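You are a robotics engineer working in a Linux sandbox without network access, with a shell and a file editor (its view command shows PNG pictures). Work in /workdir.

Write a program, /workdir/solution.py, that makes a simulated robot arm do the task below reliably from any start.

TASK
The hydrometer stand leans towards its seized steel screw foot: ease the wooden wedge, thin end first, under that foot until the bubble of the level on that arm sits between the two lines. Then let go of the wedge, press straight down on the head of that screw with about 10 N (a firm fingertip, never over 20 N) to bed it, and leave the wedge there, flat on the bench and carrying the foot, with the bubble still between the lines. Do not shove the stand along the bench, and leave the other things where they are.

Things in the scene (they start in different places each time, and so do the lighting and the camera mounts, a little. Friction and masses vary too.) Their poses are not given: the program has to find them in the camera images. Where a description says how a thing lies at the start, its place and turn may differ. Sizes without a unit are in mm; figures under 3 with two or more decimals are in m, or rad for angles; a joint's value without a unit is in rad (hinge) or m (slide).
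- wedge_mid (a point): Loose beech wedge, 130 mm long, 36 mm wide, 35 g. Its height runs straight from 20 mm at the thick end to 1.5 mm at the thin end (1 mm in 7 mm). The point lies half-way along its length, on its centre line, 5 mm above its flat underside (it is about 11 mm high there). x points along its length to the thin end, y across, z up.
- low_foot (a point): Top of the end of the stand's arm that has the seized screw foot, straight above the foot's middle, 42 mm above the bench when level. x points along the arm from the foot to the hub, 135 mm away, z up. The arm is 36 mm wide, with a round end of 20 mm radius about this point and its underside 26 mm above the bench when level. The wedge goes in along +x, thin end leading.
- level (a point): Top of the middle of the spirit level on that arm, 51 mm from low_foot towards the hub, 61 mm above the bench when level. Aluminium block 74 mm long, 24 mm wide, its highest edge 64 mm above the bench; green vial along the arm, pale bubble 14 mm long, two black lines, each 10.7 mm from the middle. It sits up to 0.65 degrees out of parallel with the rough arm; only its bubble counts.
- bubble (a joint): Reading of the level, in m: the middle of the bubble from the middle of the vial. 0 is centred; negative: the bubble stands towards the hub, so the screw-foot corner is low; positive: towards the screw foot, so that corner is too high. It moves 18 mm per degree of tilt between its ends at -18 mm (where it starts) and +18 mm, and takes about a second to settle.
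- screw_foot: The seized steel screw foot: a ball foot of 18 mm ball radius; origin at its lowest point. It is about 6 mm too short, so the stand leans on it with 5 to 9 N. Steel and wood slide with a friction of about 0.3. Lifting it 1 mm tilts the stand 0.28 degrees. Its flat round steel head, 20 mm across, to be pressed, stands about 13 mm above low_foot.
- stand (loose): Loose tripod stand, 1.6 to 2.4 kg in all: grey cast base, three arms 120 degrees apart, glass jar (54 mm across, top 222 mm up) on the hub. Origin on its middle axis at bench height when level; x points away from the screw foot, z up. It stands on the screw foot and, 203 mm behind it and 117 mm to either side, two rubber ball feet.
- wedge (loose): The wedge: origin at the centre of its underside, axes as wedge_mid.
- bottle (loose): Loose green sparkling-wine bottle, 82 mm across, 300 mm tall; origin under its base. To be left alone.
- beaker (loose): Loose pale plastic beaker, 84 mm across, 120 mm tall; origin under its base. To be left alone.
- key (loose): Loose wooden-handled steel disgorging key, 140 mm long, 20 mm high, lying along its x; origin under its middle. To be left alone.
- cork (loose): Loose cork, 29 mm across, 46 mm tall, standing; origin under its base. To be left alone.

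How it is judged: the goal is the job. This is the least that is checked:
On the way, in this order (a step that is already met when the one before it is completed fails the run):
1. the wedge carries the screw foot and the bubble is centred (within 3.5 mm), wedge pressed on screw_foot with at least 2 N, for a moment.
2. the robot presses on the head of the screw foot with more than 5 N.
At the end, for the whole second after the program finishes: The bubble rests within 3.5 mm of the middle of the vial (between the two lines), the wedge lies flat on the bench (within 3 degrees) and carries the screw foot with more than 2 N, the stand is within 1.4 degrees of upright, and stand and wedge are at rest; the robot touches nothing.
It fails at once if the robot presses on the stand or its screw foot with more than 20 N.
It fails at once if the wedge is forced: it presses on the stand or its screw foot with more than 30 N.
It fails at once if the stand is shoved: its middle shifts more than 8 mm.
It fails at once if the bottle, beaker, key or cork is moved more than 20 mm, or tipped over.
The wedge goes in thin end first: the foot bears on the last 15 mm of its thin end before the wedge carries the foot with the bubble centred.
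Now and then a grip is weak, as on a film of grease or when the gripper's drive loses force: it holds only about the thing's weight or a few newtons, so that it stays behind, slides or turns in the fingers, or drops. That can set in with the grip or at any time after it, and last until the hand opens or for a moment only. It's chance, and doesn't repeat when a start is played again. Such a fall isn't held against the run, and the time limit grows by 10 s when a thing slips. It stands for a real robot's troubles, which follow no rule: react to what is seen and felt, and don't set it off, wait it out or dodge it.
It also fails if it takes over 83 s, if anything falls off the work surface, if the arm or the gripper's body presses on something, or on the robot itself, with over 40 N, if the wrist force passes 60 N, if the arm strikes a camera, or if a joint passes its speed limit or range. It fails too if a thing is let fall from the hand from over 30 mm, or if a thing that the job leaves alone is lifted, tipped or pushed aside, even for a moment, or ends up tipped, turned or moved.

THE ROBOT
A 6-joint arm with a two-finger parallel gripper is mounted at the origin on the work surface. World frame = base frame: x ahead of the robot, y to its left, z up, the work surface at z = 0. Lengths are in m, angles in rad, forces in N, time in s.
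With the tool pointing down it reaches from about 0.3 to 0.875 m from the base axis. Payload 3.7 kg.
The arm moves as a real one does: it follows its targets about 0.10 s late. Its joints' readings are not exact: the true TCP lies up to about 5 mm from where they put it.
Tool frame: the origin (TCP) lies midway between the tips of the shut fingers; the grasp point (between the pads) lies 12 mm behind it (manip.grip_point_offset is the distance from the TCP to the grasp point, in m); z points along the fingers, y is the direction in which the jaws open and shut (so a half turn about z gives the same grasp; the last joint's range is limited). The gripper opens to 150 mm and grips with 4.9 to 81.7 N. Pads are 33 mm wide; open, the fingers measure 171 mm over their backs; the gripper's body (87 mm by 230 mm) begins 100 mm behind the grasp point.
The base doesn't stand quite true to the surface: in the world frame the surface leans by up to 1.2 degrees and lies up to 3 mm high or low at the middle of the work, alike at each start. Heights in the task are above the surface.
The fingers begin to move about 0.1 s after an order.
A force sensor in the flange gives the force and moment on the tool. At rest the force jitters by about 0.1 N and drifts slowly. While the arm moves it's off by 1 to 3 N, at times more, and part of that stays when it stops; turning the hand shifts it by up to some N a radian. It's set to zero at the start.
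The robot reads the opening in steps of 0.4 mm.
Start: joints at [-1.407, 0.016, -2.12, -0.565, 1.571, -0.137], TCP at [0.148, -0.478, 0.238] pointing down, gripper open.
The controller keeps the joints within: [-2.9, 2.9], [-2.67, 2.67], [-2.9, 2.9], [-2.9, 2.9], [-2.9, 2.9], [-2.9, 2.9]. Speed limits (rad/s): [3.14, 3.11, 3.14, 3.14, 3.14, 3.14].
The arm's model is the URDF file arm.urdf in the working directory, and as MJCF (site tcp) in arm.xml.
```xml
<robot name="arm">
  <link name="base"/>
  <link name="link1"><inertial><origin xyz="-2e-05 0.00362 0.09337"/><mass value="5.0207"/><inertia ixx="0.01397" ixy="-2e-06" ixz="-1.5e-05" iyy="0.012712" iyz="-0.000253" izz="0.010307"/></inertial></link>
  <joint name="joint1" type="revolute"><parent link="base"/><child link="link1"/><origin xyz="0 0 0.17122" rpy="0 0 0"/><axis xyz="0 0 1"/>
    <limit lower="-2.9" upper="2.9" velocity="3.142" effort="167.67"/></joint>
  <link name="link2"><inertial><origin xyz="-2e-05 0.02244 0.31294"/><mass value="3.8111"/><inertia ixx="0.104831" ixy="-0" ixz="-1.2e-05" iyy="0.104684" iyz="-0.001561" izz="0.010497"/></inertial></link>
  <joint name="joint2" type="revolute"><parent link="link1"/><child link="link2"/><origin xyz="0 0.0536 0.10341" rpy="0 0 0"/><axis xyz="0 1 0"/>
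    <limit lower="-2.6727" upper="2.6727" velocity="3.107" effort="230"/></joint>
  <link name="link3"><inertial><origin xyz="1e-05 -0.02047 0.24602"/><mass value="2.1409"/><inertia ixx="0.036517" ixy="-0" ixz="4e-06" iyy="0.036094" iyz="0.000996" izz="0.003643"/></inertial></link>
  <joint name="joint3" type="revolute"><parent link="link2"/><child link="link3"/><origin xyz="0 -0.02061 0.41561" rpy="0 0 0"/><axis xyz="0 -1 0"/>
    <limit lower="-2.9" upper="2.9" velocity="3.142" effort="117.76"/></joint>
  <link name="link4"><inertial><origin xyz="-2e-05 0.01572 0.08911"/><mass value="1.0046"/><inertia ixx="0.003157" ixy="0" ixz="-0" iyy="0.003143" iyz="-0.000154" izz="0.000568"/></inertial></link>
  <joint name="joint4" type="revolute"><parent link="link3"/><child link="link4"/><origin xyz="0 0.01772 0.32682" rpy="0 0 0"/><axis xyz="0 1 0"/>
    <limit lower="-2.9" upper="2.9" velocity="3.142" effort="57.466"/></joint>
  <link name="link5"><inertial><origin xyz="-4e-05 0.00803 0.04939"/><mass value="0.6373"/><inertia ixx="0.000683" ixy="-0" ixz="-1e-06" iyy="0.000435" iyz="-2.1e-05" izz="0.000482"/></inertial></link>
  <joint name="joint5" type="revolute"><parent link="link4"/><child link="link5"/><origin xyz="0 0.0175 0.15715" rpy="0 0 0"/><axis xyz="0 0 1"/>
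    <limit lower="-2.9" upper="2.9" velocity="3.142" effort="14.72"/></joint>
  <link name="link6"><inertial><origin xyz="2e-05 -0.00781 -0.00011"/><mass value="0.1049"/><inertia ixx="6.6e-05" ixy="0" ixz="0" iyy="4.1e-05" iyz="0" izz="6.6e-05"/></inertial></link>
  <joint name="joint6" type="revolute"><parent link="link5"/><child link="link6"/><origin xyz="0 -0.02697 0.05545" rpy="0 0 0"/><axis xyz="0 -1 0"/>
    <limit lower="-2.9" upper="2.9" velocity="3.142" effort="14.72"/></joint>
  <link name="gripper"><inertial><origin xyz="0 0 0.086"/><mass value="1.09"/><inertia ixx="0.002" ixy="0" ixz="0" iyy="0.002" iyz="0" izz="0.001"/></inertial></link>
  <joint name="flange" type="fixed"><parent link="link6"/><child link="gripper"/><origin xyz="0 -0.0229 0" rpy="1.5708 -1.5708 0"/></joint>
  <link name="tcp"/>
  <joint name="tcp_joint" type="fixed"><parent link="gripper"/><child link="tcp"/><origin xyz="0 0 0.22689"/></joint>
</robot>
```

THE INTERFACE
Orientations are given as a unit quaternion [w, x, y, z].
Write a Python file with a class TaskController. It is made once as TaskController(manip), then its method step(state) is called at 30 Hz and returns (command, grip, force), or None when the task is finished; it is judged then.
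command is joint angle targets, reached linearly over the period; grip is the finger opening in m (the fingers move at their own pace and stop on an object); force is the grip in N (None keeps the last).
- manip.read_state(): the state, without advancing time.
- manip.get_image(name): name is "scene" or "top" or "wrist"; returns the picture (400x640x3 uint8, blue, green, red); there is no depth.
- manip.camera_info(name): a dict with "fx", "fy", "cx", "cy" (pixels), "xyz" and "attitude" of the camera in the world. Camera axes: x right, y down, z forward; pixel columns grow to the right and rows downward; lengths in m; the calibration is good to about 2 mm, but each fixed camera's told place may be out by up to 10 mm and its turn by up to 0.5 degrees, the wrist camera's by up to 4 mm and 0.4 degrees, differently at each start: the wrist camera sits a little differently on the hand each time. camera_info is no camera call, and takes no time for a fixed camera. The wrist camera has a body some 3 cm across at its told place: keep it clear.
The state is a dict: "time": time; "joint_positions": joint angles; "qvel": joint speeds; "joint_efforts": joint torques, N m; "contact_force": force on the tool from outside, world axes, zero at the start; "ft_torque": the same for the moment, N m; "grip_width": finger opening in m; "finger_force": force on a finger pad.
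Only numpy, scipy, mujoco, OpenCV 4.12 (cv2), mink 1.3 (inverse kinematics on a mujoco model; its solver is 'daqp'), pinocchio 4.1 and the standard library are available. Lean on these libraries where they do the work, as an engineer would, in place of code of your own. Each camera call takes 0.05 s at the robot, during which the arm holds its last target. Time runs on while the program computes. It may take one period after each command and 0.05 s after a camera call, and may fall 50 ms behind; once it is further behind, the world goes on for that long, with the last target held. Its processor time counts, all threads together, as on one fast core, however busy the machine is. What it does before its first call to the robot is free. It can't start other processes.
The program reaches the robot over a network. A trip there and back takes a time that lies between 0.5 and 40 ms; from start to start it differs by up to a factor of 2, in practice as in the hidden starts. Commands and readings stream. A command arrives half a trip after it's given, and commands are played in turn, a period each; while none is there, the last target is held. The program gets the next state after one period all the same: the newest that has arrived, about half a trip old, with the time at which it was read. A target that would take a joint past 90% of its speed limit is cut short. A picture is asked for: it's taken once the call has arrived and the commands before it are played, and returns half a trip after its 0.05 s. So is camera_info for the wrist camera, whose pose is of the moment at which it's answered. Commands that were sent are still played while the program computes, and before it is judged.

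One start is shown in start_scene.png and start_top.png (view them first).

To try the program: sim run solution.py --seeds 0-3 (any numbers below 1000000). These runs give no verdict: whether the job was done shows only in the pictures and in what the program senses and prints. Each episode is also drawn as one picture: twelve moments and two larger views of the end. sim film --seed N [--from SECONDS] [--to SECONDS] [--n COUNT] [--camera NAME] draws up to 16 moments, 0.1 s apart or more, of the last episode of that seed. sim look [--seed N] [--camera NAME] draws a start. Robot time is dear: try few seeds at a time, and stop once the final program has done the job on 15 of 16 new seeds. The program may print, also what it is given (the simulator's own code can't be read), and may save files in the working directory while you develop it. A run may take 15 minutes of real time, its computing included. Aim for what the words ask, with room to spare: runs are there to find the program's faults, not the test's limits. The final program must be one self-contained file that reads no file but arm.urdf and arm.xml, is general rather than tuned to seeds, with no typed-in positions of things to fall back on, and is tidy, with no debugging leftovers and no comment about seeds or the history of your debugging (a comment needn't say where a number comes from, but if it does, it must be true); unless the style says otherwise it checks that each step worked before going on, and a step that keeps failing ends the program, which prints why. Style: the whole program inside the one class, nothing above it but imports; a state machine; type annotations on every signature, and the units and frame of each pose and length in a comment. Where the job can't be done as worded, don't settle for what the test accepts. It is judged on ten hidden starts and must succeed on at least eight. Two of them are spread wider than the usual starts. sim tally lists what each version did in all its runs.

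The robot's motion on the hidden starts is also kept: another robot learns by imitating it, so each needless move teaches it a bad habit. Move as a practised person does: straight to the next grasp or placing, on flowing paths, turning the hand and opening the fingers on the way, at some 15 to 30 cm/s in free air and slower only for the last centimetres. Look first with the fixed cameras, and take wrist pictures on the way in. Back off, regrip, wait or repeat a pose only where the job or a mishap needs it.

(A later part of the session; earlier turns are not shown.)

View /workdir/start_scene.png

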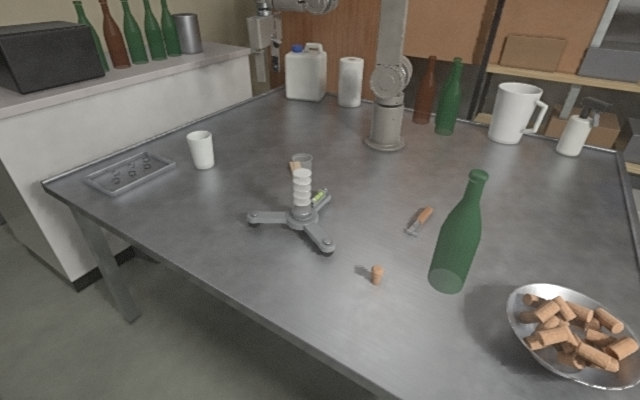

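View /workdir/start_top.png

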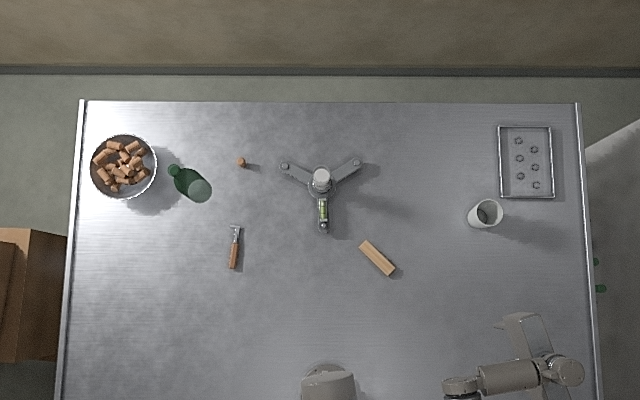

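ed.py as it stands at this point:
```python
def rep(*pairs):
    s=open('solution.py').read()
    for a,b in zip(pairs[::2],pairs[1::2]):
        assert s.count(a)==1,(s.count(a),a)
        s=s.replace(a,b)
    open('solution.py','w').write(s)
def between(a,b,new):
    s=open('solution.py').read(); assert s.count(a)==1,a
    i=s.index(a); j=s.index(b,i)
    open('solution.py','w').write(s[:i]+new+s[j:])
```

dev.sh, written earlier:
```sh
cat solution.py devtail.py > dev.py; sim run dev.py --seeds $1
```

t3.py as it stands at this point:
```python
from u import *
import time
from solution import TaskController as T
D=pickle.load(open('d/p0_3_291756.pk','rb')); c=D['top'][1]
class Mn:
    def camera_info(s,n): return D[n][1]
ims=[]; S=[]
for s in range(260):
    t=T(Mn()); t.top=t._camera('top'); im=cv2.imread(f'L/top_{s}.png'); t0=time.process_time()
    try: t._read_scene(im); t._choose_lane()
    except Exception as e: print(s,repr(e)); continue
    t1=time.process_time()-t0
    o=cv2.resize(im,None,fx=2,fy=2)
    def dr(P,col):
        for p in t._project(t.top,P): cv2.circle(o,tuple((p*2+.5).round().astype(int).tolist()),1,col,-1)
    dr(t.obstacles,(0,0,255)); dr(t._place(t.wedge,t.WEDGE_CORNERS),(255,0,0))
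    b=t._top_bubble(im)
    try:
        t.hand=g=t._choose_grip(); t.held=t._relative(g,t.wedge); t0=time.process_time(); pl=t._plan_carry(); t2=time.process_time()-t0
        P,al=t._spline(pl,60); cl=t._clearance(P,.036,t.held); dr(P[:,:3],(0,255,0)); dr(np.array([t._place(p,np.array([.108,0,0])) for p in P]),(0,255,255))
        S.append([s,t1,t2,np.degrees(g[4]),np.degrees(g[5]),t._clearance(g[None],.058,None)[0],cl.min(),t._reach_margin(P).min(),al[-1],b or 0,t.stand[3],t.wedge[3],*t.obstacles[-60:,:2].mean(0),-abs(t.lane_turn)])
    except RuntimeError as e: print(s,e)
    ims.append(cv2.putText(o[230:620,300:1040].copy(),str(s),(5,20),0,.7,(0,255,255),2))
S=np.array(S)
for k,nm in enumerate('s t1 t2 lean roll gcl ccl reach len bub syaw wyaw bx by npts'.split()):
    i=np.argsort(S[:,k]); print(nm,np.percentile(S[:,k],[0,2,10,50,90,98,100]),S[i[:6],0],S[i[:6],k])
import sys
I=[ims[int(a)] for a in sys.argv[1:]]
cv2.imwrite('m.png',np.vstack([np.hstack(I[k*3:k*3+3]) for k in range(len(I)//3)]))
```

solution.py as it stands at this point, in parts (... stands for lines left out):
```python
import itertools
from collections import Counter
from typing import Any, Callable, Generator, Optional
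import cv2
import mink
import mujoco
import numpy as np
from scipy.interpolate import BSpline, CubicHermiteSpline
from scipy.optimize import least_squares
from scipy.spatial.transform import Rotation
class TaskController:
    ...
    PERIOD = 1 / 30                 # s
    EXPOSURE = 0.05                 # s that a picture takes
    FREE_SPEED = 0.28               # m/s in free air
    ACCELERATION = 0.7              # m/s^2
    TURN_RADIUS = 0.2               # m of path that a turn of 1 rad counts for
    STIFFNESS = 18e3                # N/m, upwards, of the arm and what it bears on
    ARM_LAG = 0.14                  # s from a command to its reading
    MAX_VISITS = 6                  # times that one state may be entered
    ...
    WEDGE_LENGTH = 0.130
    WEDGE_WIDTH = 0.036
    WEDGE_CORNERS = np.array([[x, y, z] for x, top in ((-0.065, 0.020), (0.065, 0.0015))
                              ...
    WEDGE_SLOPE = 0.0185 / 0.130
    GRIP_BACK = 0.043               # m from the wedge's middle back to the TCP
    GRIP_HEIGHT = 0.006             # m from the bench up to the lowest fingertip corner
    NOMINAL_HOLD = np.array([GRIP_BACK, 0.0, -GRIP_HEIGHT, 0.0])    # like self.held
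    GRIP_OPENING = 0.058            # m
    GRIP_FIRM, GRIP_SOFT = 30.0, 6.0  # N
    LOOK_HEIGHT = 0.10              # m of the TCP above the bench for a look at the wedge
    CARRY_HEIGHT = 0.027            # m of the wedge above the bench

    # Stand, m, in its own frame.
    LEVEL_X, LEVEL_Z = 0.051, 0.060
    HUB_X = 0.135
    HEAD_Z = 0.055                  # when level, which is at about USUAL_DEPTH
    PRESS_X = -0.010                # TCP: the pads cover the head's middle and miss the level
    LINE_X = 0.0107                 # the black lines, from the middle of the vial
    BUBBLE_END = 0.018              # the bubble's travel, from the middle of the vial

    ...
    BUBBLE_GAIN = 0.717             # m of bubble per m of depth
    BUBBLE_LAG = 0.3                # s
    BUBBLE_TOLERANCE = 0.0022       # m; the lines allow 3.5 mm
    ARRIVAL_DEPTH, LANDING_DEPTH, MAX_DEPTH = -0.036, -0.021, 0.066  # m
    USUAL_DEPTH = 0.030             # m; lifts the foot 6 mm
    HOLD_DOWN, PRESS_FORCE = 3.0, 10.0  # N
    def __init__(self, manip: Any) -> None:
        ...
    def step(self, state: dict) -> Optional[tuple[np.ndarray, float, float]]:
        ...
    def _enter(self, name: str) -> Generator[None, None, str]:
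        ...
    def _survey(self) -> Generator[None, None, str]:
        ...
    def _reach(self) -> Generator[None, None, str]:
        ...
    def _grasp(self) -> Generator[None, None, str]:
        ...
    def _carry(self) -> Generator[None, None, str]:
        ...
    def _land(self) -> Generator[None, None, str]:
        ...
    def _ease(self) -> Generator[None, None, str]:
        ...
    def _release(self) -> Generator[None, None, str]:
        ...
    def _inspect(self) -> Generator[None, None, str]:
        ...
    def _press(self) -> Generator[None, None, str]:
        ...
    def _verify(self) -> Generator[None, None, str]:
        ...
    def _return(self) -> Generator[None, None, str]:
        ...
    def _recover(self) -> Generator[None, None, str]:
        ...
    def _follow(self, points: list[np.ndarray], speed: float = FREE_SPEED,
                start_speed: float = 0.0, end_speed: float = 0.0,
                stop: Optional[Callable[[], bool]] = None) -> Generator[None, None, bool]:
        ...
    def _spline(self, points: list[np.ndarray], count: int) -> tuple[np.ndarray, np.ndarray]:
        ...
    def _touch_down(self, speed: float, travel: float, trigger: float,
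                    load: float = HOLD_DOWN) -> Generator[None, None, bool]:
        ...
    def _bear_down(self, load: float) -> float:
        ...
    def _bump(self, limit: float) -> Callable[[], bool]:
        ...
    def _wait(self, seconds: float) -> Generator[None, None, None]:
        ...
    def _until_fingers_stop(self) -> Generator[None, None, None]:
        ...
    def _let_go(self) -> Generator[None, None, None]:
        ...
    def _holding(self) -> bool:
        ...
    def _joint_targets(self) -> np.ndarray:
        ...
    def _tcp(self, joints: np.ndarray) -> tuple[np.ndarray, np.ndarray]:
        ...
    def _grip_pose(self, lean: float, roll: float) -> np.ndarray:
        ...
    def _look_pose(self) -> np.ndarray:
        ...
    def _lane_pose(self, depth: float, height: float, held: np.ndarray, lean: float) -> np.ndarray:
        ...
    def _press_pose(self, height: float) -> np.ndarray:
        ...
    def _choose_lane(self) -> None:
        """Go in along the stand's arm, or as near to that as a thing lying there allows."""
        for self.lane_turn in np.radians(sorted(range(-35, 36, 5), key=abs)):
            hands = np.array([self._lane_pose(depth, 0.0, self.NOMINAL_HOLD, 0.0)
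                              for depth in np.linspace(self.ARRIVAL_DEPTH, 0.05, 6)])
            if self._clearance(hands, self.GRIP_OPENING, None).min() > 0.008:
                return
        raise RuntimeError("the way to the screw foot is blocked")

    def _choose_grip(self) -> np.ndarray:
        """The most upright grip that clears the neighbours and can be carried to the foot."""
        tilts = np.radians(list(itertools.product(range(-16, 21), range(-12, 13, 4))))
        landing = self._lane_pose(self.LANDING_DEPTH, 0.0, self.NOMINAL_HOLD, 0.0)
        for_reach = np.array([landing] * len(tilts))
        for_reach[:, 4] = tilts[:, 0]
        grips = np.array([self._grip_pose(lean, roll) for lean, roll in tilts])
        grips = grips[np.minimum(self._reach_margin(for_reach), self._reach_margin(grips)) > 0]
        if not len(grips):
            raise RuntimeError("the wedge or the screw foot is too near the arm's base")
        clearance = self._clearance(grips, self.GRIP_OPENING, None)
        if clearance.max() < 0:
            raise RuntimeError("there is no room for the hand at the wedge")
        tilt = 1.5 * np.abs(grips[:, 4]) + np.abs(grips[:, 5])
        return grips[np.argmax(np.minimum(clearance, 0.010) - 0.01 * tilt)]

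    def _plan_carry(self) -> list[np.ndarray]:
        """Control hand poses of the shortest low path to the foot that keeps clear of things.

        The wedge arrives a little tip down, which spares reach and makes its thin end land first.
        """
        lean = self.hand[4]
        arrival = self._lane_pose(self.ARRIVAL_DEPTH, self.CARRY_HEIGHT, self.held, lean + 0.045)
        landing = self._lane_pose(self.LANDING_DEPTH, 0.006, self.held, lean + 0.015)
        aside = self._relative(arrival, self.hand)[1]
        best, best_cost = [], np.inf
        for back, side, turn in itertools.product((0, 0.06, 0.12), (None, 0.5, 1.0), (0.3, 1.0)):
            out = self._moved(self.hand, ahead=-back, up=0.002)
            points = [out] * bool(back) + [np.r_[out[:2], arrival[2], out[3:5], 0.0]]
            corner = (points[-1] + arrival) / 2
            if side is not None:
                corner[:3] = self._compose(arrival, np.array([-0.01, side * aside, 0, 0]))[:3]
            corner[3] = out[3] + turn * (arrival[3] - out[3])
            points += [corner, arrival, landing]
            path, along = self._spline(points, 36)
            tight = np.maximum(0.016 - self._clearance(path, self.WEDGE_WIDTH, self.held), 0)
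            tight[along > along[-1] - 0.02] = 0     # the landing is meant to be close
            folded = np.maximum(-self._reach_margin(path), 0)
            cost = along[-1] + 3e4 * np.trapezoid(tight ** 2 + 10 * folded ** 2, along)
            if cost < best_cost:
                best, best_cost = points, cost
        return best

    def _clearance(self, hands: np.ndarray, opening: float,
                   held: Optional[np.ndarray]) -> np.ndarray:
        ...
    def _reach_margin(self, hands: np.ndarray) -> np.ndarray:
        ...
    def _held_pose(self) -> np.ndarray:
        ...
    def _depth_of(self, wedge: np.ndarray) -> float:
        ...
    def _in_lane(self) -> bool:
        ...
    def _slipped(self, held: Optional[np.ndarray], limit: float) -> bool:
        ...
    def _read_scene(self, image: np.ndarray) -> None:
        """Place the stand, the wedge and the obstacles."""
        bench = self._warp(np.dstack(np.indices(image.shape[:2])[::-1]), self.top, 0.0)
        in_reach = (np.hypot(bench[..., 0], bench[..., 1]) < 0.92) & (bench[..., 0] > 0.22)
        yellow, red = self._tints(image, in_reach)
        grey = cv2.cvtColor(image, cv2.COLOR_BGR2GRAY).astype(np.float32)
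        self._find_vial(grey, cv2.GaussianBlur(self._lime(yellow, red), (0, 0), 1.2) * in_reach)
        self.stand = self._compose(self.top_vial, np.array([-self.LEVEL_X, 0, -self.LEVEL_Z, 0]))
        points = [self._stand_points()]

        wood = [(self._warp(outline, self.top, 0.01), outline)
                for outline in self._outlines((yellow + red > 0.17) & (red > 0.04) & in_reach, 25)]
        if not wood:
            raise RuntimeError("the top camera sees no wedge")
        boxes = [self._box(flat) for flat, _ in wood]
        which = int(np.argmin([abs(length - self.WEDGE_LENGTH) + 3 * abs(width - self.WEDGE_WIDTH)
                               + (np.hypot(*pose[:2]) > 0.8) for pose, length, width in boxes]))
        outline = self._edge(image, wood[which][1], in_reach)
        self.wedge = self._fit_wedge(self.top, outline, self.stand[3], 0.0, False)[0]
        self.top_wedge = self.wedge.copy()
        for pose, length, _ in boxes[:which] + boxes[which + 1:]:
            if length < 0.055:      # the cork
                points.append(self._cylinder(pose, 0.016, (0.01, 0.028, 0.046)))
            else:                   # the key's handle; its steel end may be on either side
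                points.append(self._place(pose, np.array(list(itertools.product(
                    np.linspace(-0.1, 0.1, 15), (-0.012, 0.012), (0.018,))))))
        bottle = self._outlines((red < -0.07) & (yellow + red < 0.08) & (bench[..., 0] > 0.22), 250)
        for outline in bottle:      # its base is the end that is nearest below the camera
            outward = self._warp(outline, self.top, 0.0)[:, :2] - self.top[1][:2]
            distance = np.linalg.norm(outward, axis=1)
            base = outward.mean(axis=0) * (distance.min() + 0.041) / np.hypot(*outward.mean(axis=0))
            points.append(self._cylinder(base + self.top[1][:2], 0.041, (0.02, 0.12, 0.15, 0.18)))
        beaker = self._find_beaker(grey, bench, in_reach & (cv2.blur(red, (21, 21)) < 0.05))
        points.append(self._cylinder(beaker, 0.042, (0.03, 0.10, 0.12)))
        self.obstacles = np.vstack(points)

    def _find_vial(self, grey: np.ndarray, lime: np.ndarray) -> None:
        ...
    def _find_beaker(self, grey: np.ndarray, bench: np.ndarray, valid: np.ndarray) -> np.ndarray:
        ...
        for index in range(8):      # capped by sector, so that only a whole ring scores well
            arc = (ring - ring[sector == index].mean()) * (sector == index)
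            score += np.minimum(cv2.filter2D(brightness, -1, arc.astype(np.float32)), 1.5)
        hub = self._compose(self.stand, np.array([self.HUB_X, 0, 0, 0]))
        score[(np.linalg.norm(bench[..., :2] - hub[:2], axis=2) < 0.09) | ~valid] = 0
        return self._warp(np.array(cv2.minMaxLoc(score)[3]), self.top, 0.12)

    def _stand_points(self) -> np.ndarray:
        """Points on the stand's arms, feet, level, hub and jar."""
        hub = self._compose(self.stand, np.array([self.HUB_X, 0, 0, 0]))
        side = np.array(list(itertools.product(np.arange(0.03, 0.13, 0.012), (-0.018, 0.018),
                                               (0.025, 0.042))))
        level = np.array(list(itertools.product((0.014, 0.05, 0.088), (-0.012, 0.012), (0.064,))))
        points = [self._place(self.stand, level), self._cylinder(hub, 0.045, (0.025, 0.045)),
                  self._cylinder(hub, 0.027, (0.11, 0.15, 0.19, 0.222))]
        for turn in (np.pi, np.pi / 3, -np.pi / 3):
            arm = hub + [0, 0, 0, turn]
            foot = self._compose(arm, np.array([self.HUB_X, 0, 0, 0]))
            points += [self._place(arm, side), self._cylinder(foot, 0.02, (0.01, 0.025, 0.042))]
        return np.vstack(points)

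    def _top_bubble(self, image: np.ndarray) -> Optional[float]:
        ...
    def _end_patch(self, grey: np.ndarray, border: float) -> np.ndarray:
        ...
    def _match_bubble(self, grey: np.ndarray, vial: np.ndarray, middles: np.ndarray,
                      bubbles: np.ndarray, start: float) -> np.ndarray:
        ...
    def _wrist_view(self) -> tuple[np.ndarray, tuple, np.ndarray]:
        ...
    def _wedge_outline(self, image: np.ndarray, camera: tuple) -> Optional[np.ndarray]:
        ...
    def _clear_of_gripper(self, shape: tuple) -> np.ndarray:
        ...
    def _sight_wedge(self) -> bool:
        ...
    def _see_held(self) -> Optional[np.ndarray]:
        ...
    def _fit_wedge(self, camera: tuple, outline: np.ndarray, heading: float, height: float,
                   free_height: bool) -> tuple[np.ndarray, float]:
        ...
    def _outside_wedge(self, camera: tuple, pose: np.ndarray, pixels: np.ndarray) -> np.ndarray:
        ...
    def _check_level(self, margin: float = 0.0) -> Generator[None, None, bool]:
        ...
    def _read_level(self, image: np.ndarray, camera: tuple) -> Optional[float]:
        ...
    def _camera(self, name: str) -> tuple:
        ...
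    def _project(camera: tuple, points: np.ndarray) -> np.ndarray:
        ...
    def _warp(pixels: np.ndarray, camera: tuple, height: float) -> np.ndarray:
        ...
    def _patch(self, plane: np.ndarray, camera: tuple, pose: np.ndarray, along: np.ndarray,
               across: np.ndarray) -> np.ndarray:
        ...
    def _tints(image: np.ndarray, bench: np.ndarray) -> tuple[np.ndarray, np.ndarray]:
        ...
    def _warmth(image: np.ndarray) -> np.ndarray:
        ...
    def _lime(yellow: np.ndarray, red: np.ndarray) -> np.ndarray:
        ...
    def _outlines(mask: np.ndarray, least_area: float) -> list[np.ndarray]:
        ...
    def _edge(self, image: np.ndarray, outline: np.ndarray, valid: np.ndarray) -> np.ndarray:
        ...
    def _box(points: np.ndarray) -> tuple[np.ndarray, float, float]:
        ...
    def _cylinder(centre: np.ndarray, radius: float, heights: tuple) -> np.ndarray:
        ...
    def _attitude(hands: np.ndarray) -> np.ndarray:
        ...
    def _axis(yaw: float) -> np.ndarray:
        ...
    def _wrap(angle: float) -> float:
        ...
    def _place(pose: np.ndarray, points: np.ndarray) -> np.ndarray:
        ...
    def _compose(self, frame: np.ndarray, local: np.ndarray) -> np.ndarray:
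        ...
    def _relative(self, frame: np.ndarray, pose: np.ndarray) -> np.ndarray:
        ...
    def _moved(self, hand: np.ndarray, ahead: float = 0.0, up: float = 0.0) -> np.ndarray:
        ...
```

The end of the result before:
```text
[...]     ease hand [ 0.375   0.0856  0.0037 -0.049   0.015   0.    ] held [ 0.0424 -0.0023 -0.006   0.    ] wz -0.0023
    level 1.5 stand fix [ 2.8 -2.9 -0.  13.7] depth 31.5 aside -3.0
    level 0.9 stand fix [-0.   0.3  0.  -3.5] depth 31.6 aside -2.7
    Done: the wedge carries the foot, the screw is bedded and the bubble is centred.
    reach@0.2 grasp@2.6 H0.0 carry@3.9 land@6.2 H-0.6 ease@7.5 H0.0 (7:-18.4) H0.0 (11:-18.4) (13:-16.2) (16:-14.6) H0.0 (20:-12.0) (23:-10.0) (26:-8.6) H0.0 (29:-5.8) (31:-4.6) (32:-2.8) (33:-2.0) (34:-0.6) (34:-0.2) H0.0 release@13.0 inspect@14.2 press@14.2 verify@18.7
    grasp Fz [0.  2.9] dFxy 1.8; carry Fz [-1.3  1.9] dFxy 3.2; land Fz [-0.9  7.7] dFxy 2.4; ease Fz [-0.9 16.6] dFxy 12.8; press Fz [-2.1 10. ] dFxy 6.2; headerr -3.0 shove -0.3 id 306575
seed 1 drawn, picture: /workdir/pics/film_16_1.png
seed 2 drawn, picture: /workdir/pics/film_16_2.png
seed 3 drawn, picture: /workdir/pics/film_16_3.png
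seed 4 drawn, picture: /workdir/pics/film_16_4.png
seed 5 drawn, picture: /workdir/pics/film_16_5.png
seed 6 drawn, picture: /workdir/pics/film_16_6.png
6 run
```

```bash
cd /workdir; cat > e7.py <<'E'
from ed import *
rep('''            else:                   # the key's handle; its steel end may be on either side
                points.append(self._place(pose, np.array(list(itertools.product(
                    np.linspace(-0.1, 0.1, 15), (-0.012, 0.012), (0.018,))))))
''','''            else:
                points.append(self._key_points(grey, pose, length))
''',
'''    def _stand_points''','''    def _key_points(self, grey: np.ndarray, handle: np.ndarray, length: float) -> np.ndarray:
        """Points on the key, whose steel part is at the end of the handle with more contrast."""
        along, across = length / 2 + np.arange(0.012, 0.055, 0.003), np.arange(-0.01, 0.011, 0.003)
        pose = max((handle, handle + [0, 0, 0, np.pi]), key=lambda guess: np.abs(
            np.diff(self._patch(grey, self.top, guess, along, across))).mean())
        shaft = itertools.product(np.linspace(0, 0.14, 12), (-0.012, 0.012), (0.018,))
        hook = itertools.product((0.125, 0.14), (-0.025, 0.025), (0.01,))
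        return self._place(pose, np.array([*shaft, *hook]) - [length / 2, 0, 0])

    def _stand_points''')
E
python3 e7.py; OMP_NUM_THREADS=1 python3 t3.py 183 219 21 31 246 148 250 207 145 | grep -E '^(lean|reach|ccl|npts|[0-9])'
```

View /workdir/m.png

```text
183 RuntimeError('the way to the screw foot is blocked')
lean [-8.  0.  0.  0.  3.  6. 20.] [207. 131.  83. 249. 250. 251.] [-8. -1. -1.  0.  0.  0.]
ccl [-0.0036 -0.0011  0.001   0.0011  0.0016  0.0017  0.0017] [148. 250. 222. 209. 179.   1.] [-0.0036 -0.0032 -0.0027 -0.0026 -0.0024 -0.0012]
reach [-0.0121 -0.0016  0.0026  0.0409  0.098   0.1331  0.2072] [246. 145. 221. 202.  58. 135.] [-0.0121 -0.0053 -0.005  -0.0039 -0.0021 -0.0016]
npts [-0.4363  0.     -0.      0.      0.     -0.      0.    ] [219. 249. 250. 251. 252. 253.] [-0.4363 -0.     -0.     -0.     -0.     -0.    ]
```

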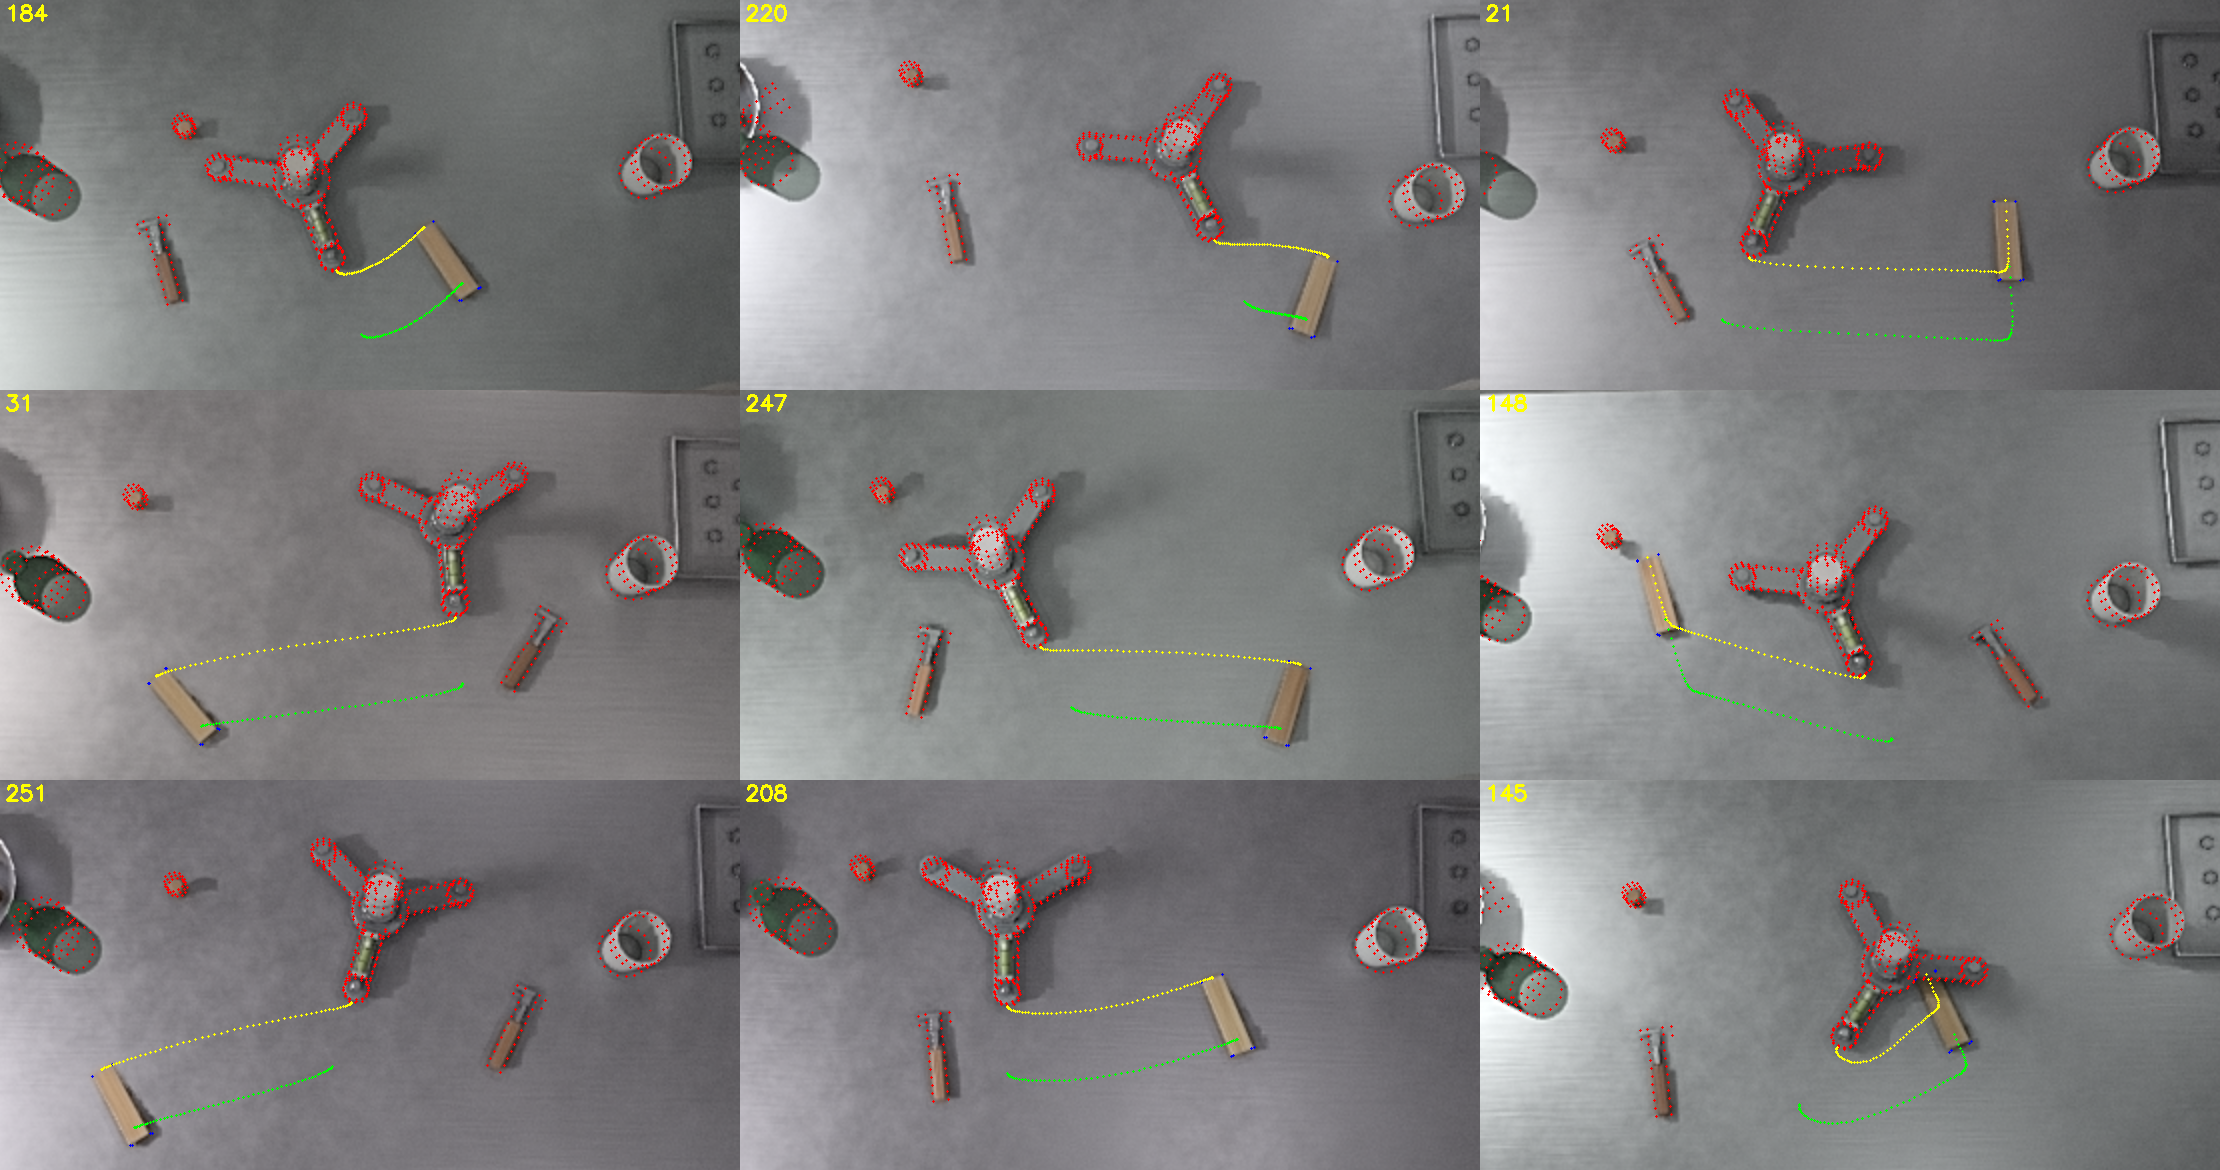

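```bash
cd /workdir; cat > e8.py <<'E'
from ed import *
between('        for back, side, turn in itertools','            if cost < best_cost','''        corners = (None, (-0.01, 0.3), (-0.01, 0.6), (-0.03, 0.5), (-0.01, 1.0))
        for back, offset, turn in itertools.product((0, 0.06, 0.12), corners, (0.5, 1.0)):
            out = self._moved(self.hand, ahead=-back, up=0.002)
            points = [out] * bool(back) + [np.r_[out[:2], arrival[2], out[3:5], 0.0]]
            corner = (points[-1] + arrival) / 2
            if offset is not None:      # m behind the arrival, and a share of the way aside
                corner[:3] = self._place(arrival, np.array([offset[0], offset[1] * aside, 0]))
            corner[3:5] = out[3] + turn * (arrival[3] - out[3]), arrival[4]
            points += [corner, arrival, landing]
            path, along = self._spline(points, 60)
            if along[-1] > best_cost:
                continue
            marks = np.arange(0, along[-1], 0.008)
            path = np.array([np.interp(marks, along, column) for column in path.T]).T
            wanted = np.minimum(0.016, 0.3 * (along[-1] - marks))   # the landing is close
            tight = np.maximum(wanted - self._clearance(path, self.WEDGE_WIDTH, self.held), 0)
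            folded = np.maximum(-self._reach_margin(path), 0)
            cost = along[-1] + 150 * np.sum(tight ** 2 + 3 * folded ** 2)
''')
E
python3 e8.py; sed -i 's/ims=\[\]; S/ims={}; S/; s/ims.append(\(.*\))$/ims[s]=\1/; s/t._read_scene(im); t._choose_lane()/t._read_scene(im)/; s/t.hand=g=/t._choose_lane(); t.hand=g=/; s/cl.min()/cl[al<al[-1]-.03].min()/; s/P,al=t._spline(pl,60)/P,al=t._spline(pl,150)/' t3.py; OMP_NUM_THREADS=1 python3 t3.py 183 219 21 1 246 148 222 207 145 | grep -E '^(t2|len|lean|reach|ccl|npts|[0-9])'
```

View /workdir/m.png

```text
183 the way to the screw foot is blocked
t2 [0.0032 0.0034 0.0035 0.0063 0.0228 0.0889 0.1822] [168. 240. 182. 186. 248. 152.] [0.0032 0.0033 0.0033 0.0034 0.0034 0.0034]
lean [-8.  0.  0.  0.  3.  6. 20.] [207. 131.  83. 249. 250. 251.] [-8. -1. -1.  0.  0.  0.]
ccl [-0.0049 -0.0007  0.0073  0.0119  0.0162  0.0206  0.0237] [222. 148. 209. 179. 156. 221.] [-0.0049 -0.0031 -0.0029 -0.0027 -0.0008 -0.0007]
reach [-0.0099 -0.0029  0.0032  0.0446  0.0993  0.1336  0.2175] [246. 145. 221.   1.  61.  68.] [-0.0099 -0.0058 -0.0037 -0.0033 -0.003  -0.003 ]
len [0.0899 0.1469 0.2119 0.3242 0.448  0.5418 0.6111] [102. 217. 168. 249. 106.  46.] [0.0899 0.1122 0.1128 0.1128 0.1192 0.1465]
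npts [-0.4363  0.     -0.      0.      0.     -0.      0.    ] [219. 249. 250. 251. 252. 253.] [-0.4363 -0.     -0.     -0.     -0.     -0.    ]
```

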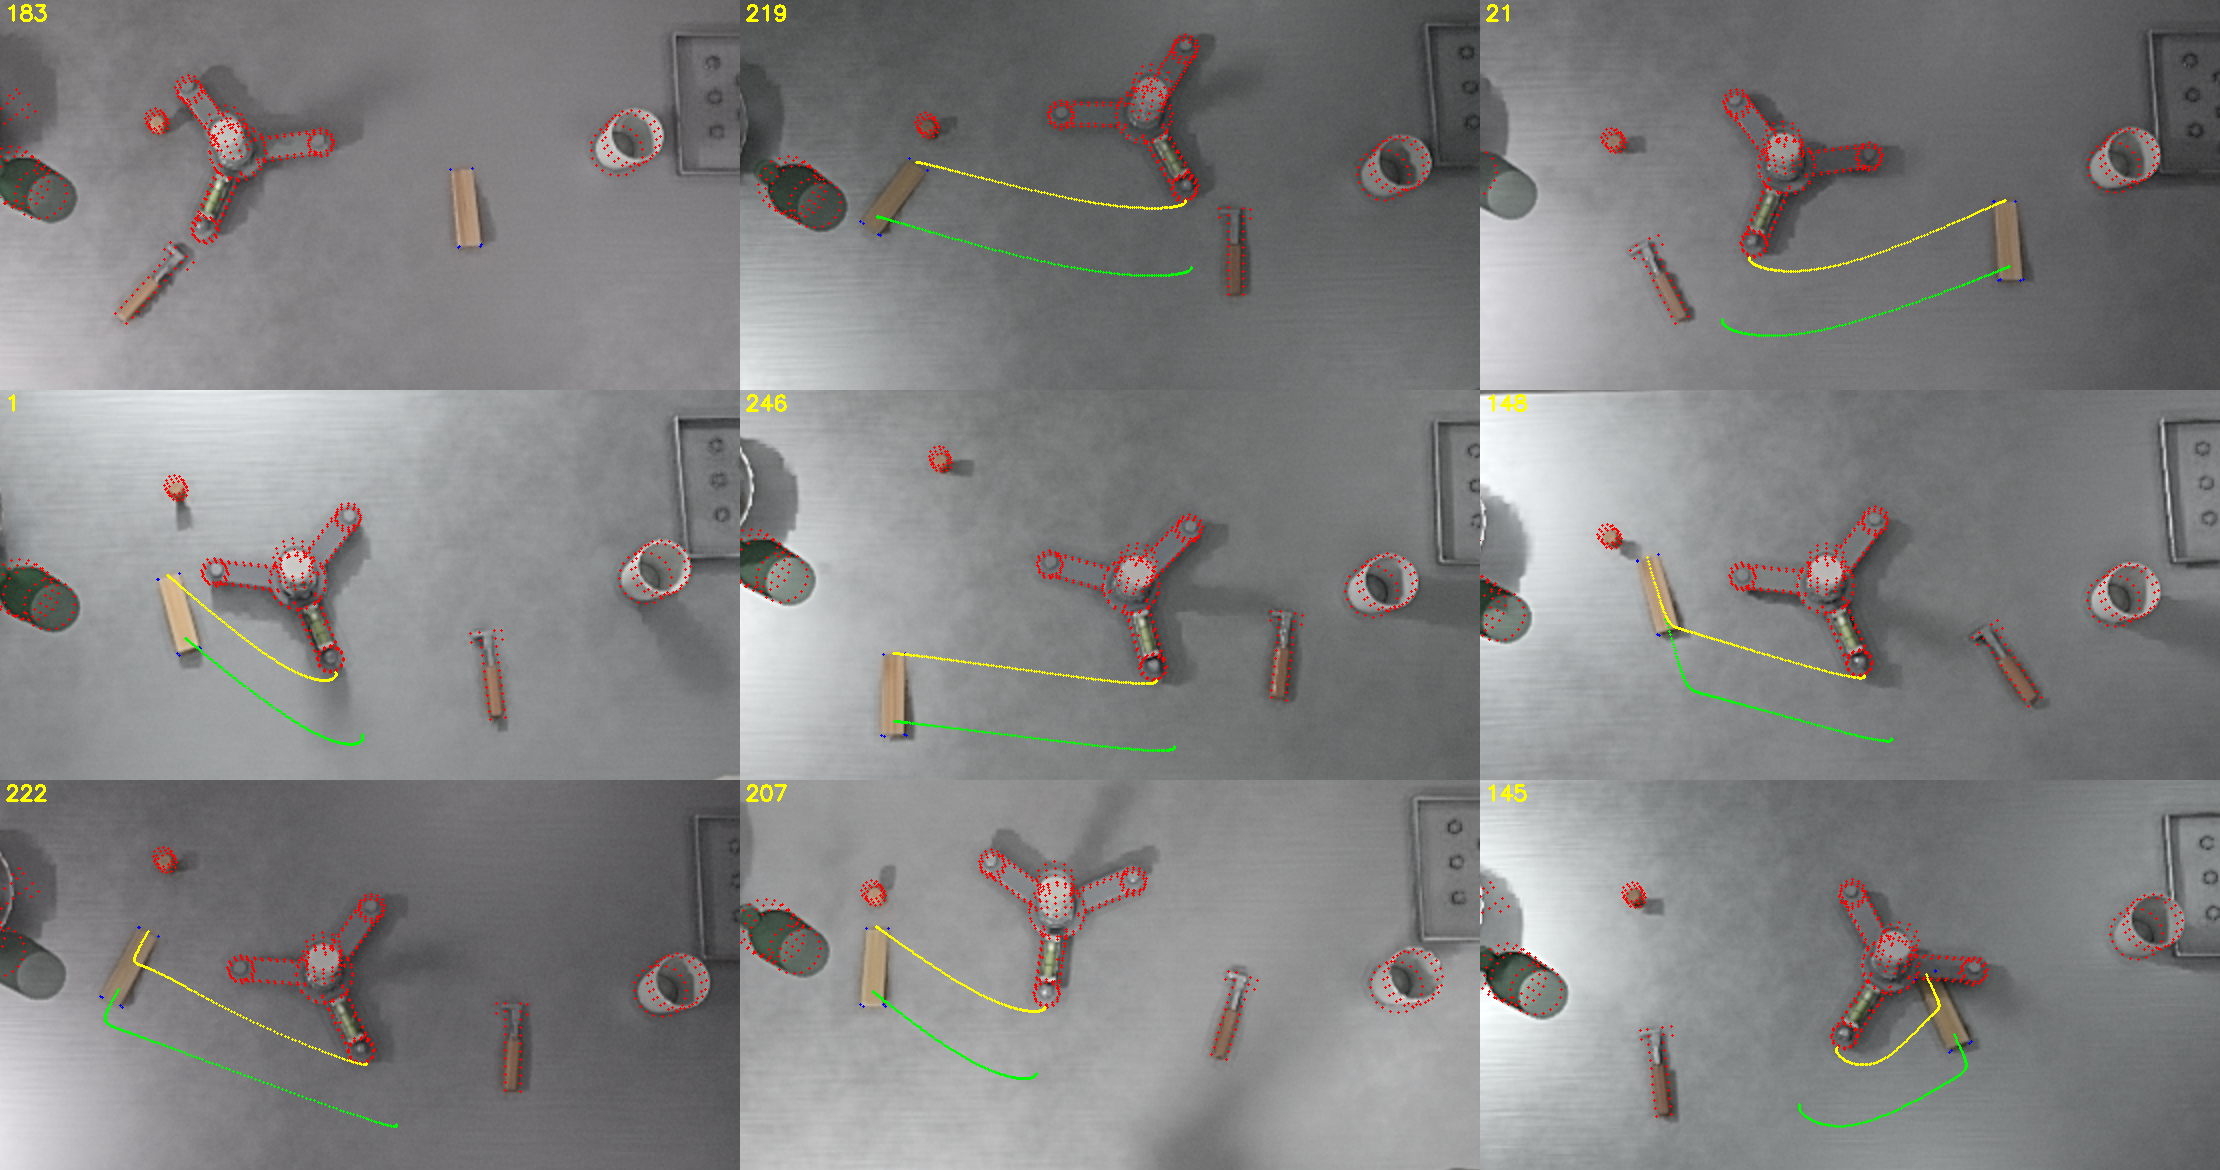

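```bash
cd /workdir; cat > e9.py <<'E'
from ed import *
between('        landing = self._lane_pose(self.LANDING_DEPTH, 0.0, self.NOMINAL_HOLD','        if not len(grips)','''        grips = np.array([self._grip_pose(lean, roll) for lean, roll in tilts])
        landing, passing = (self._lane_pose(depth, 0.0, self.NOMINAL_HOLD, 0.0)
                            for depth in (self.LANDING_DEPTH, self.ARRIVAL_DEPTH))
        aside = np.clip(self._relative(passing, grips[0])[1], -0.08, 0.08)
        passing[:3], passing[4] = self._place(passing, np.array([0, aside, 0])), self.CARRY_LEAN
        leans = np.outer(tilts[:, 0], np.eye(6)[4])
        margins = [self._reach_margin(hands) for hands in (grips, landing + leans, passing + leans)]
        grips = grips[np.min(margins, axis=0) > 0]
''')
rep('lean + 0.045)','lean + self.CARRY_LEAN)',
'''
    # Stand, m,''','''    CARRY_LEAN = 0.045              # rad that the carried wedge is tipped down

    # Stand, m,''',
'range(-35, 36, 5)','range(-60, 61, 5)',
'''            if self._clearance(hands, self.GRIP_OPENING, None).min() > 0.008:
''','''            if min(self._clearance(hands, self.GRIP_OPENING, None).min(),
                   self._clearance(hands[:1], self.GRIP_OPENING, self.NOMINAL_HOLD)[0]) > 0.008:
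''')
E
python3 e9.py; OMP_NUM_THREADS=1 python3 t3.py 183 219 21 | grep -E '^(t2|len|lean|reach|ccl|npts|[0-9])'; for s in 131 179 183 188 219 222; do sh dev.sh $s | grep -v -E 'drawn|^1 run'; done
```

```text
t2 [0.0034 0.0034 0.0036 0.0063 0.0209 0.049  0.1183] [182. 168. 240. 152. 107.  37.] [0.0034 0.0034 0.0034 0.0034 0.0034 0.0034]
lean [-8.  0.  0.  0.  5. 11. 20.] [207. 131.  83.  35. 226. 227.] [-8. -1. -1.  0.  0.  0.]
ccl [-0.0027  0.006   0.0087  0.012   0.0162  0.0206  0.0237] [179. 128. 219. 113.   9. 228.] [-0.0027 -0.0007  0.0041  0.0045  0.0058  0.006 ]
reach [0.0013 0.0036 0.0064 0.0446 0.0991 0.1336 0.2175] [188. 128. 213.  86. 182. 140.] [0.0013 0.0024 0.003  0.0032 0.0033 0.0036]
len [0.0899 0.147  0.2121 0.3245 0.4479 0.5417 0.6111] [102. 217. 168. 249. 106.  46.] [0.0899 0.1122 0.1128 0.1128 0.1192 0.1465]
npts [-0.9599  0.     -0.     -0.      0.     -0.      0.    ] [183. 219. 248. 249. 250. 251.] [-0.9599 -0.4363 -0.     -0.     -0.     -0.    ]
seed 131: ran (17.72 s, 0.1 s of it while the program computed)
  peaks (forces smoothed over 0.04 s; joint_speed as a share of its limit): {'wrist_N': 19.72, 'joint_speed': 0.3}
  printed:
    carry hand [ 0.4942 -0.4135  0.0058  0.3546  0.0524 -0.1396] held [ 0.0418  0.0002 -0.0103  0.    ] wz -0.0045
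    ease hand [ 0.3662  0.1295  0.0014 -0.3223  0.0674  0.    ] held [ 0.0402  0.0002 -0.0103  0.    ] wz -0.009
    level -0.5 stand fix [ 1.8 -0.4  0.  11.1] depth 13.0 aside -0.2
    level -0.8 stand fix [-0.6  0.4  0.  -3. ] depth 13.6 aside 0.2
    Done: the wedge carries the foot, the screw is bedded and the bubble is centred.
    reach@0.2 grasp@2.4 H-1.2 carry@3.8 land@6.9 H-1.6 ease@8.9 H-0.6 (5:-10.8) (8:-8.4) H-0.6 (11:-4.4) (13:-3.0) (14:-2.0) (15:-1.2) H-0.4 release@12.3 inspect@13.5 press@13.5 verify@16.4
    grasp Fz [-0.7  2.4] dFxy 1.8; carry Fz [-1.5  3.8] dFxy 2.2; land Fz [-3.5  4.1] dFxy 2.0; ease Fz [ 1.7 15.5] dFxy 11.1; press Fz [-2.2 10.1] dFxy 5.8; headerr 3.7 shove -0.1 id 274200
seed 179: ran (13.41 s, 0.15 s of it while the program computed)
  peaks (forces smoothed over 0.04 s; joint_speed as a share of its limit): {'wrist_N': 28.85, 'joint_speed': 0.36}
  printed:
    carry hand [ 0.5451  0.2268  0.0064 -1.0802  0.      0.    ] held [ 0.0436 -0.     -0.006   0.    ] wz 0.0004
    The wedge is not in the fingers as it should be: taking it again.
    ease hand [ 0.4363  0.1599 -0.0013 -0.1702  0.015   0.    ] held [ 0.044  -0.0002  0.0017  0.    ] wz 0.0004
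    Stopped: the wedge is jammed.
    reach@0.2 grasp@3.6 H0.6 carry@4.9 land@6.8 H-5.0 recover@9.9 grasp@10.3 H1.0 ease@10.9
    grasp Fz [-1.6 10.1] dFxy 4.8; carry Fz [-1.9  1. ] dFxy 5.3; land Fz [-2.   7.5] dFxy 1.9; ease Fz [-1.  27.6] dFxy 16.2; shove 0 id 301998
seed 183: ran (33.69 s, 0.12 s of it while the program computed)
  peaks (forces smoothed over 0.04 s; joint_speed as a share of its limit): {'wrist_N': 20.43, 'joint_speed': 0.55}
  printed:
    carry hand [ 0.5164 -0.2077  0.0015  0.067   0.      0.    ] held [ 0.0418  0.0006 -0.006   0.    ] wz -0.0045
    ease hand [0.4183 0.1464 0.     0.6571 0.015  0.    ] held [ 0.0424  0.0008 -0.006   0.    ] wz -0.006
    level -17.5 stand fix [  24.9   35.5   -0.  -175.3] depth -5.1 aside -3.9
    The bubble is -17.5 mm off centre: moving the wedge.
    carry hand [0.4637 0.1823 0.     0.6571 0.     0.    ] held [ 0.0428  0.0006 -0.006   0.    ] wz -0.006
    ease hand [ 4.418e-01  1.881e-01 -1.000e-04  4.818e-01  1.500e-02  0.000e+00] held [ 0.0424  0.0008 -0.006   0.    ] wz -0.0061
    level -17.5 stand fix [  12.6   22.1   -0.  -105. ] depth -6.6 aside -0.1
    The bubble is -17.5 mm off centre: moving the wedge.
    ease hand [ 0.4765  0.2073  0.0044  0.4818 -0.2793  0.    ] held [ 0.0434  0.0005 -0.0105  0.    ] wz -0.0061
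    level -17.5 stand fix [  9.9  19.8   0.  -83.8] depth -4.8 aside -0.6
    The bubble is -17.5 mm off centre: moving the wedge.
    Stopped: there is no room for the hand at the wedge.
    reach@0.2 grasp@2.7 H-1.2 carry@4.0 land@6.3 H0.6 ease@7.8 H0.0 (4:-19.2) (7:-18.0) H0.0 (11:-19.2) (14:-20.0) (17:-) H0.0 (20:-) (23:-) (27:-) H0.0 (30:-) (33:-) (35:-) (37:-) H0.0 (38:-) (38:-) H0.0 release@13.3 inspect@15.2 return@15.2 grasp@16.9 H-0.2 carry@17.6 land@18.3 H-0.4 ease@19.6 H0.0 H0.0 H0.0 release@23.1 inspect@25.0 return@25.0 grasp@26.7 H0.4 ease@27.7 H0.0 H0.0 H0.0 release@30.3 inspect@32.3 return@32.3
    grasp Fz [-1.   1.8] dFxy 2.4; carry Fz [-4.1  1.4] dFxy 2.9; land Fz [-1.6  6.3] dFxy 2.0; ease Fz [-1.  18.1] dFxy 12.0; shove 1.1 id 317474
seed 188: ran (11.87 s, 0.11 s of it while the program computed)
  peaks (forces smoothed over 0.04 s; joint_speed as a share of its limit): {'wrist_N': 21.86, 'joint_speed': 0.25}
  printed:
    The wedge is not in the fingers as it should be: taking it again.
    The wedge is not in the fingers as it should be: taking it again.
    Stopped: there is no room for the hand at the wedge.
    reach@0.2 grasp@3.9 recover@5.5 grasp@7.1 recover@8.9 grasp@10.4
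    grasp Fz [-1.1 22.9] dFxy 9.1; shove 0 id 280876
seed 219: ran (31.47 s, 0.23 s of it while the program computed)
  peaks (forces smoothed over 0.04 s; joint_speed as a share of its limit): {'wrist_N': 17.79, 'joint_speed': 0.3}
  printed:
    The wedge is not in the fingers as it should be: taking it again.
    carry hand [ 0.5658  0.3716  0.0082 -0.7412  0.3491  0.1396] held [ 0.0412 -0.0016 -0.0151  0.    ] wz -0.0069
    ease hand [ 0.4601 -0.1503  0.011   0.0464  0.3641  0.    ] held [ 0.0394 -0.0015 -0.0151  0.    ] wz -0.0041
    level 4.5 stand fix [  7.1 -13.1  -0.   44.1] depth 24.6 aside -8.9
    The bubble is +4.5 mm off centre: moving the wedge.
    ease hand [ 0.5159 -0.1493  0.0019  0.0464  0.      0.    ] held [ 0.0446 -0.0015 -0.006   0.    ] wz -0.0041
    level -0.8 stand fix [-0.3  0.5  0.  -8.3] depth 19.3 aside -7.0
    level -1.8 stand fix [-0.3 -0.5  0.  10.4] depth 19.2 aside -7.6
    Done: the wedge carries the foot, the screw is bedded and the bubble is centred.
    reach@0.2 grasp@4.0 recover@6.2 grasp@7.7 H-1.8 carry@9.2 land@12.4 H-1.8 ease@13.3 H-0.2 (5:-9.0) (9:-9.8) H-0.2 (11:-5.8) (13:-) (15:-) (16:-) (16:-15.8) (17:-15.2) H-0.2 (20:-) (23:-) (26:-) H-0.2 (30:-) (32:-) (34:-) (35:-) (36:-) (37:-) H-0.2 release@19.8 inspect@21.3 return@21.3 grasp@22.4 H1.6 ease@23.1 H0.0 release@24.6 inspect@26.0 press@26.0 verify@30.1
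    grasp Fz [ 0.  20.6] dFxy 6.8; carry Fz [-3.5  0.4] dFxy 2.0; land Fz [-0.6  4.1] dFxy 1.5; ease Fz [-1.2 14. ] dFxy 11.4; press Fz [-2.7 10. ] dFxy 6.5; headerr 0.6 shove 3.6 id 277515
seed 222: ran (30.72 s, 0.1 s of it while the program computed)
  peaks (forces smoothed over 0.04 s; joint_speed as a share of its limit): {'wrist_N': 15.17, 'joint_speed': 0.31}
  printed:
    carry hand [ 0.5508  0.3864  0.0045 -0.4281  0.2094  0.    ] held [ 0.0424 -0.0046 -0.0094  0.    ] wz -0.005
    ease hand [ 0.3385 -0.0635  0.005   0.4653  0.2244  0.    ] held [ 0.0426 -0.004  -0.0094  0.    ] wz -0.0045
    level 12.6 stand fix [ 4.5 -1.9 -0.  -3.3] depth 61.1 aside -2.0
    The bubble is +12.6 mm off centre: moving the wedge.
    ease hand [ 0.4173 -0.0289  0.0021  0.4653  0.0349  0.    ] held [ 0.0432 -0.004  -0.0066  0.    ] wz -0.0045
    The wedge is not in the fingers as it should be: taking it again.
    ease hand [ 0.4173 -0.0329  0.0021  0.452   0.0349  0.    ] held [ 0.042  -0.004  -0.0066  0.    ] wz -0.0045
    level -0.8 stand fix [ -1.3   0.7   0.  -14.3] depth 45.3 aside 7.1
    level -1.4 stand fix [-0.3 -0.4  0.   8.7] depth 45.5 aside 6.7
    Done: the wedge carries the foot, the screw is bedded and the bubble is centred.
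    reach@0.2 grasp@4.1 H-0.6 carry@5.5 land@8.6 H0.2 ease@9.8 H0.2 (7:-18.4) H0.2 (11:-18.2) (13:-18.4) (17:-18.6) H0.2 (20:-17.8) (23:-18.0) (27:-17.4) H0.2 (31:-16.0) (34:-13.8) H0.2 (41:-) (44:-) H0.2 (48:-19.8) (49:-20.0) (52:-) H0.2 (59:-) (62:-) (64:-) H0.0 (65:-) (66:-) H0.0 release@17.9 inspect@19.0 return@19.0 grasp@19.8 H0.2 ease@20.5 H7.4 recover@21.4 grasp@21.8 H-1.0 ease@22.5 H0.0 H0.2 release@24.4 inspect@25.6 press@25.6 verify@29.4
    grasp Fz [-2.2  3.2] dFxy 4.0; carry Fz [-1.5  1.7] dFxy 3.1; land Fz [-1.3  6.1] dFxy 2.1; ease Fz [-5.9 12. ] dFxy 11.8; press Fz [-2.4 10.2] dFxy 5.7; headerr -0.6 shove 1.0 id 279797
```

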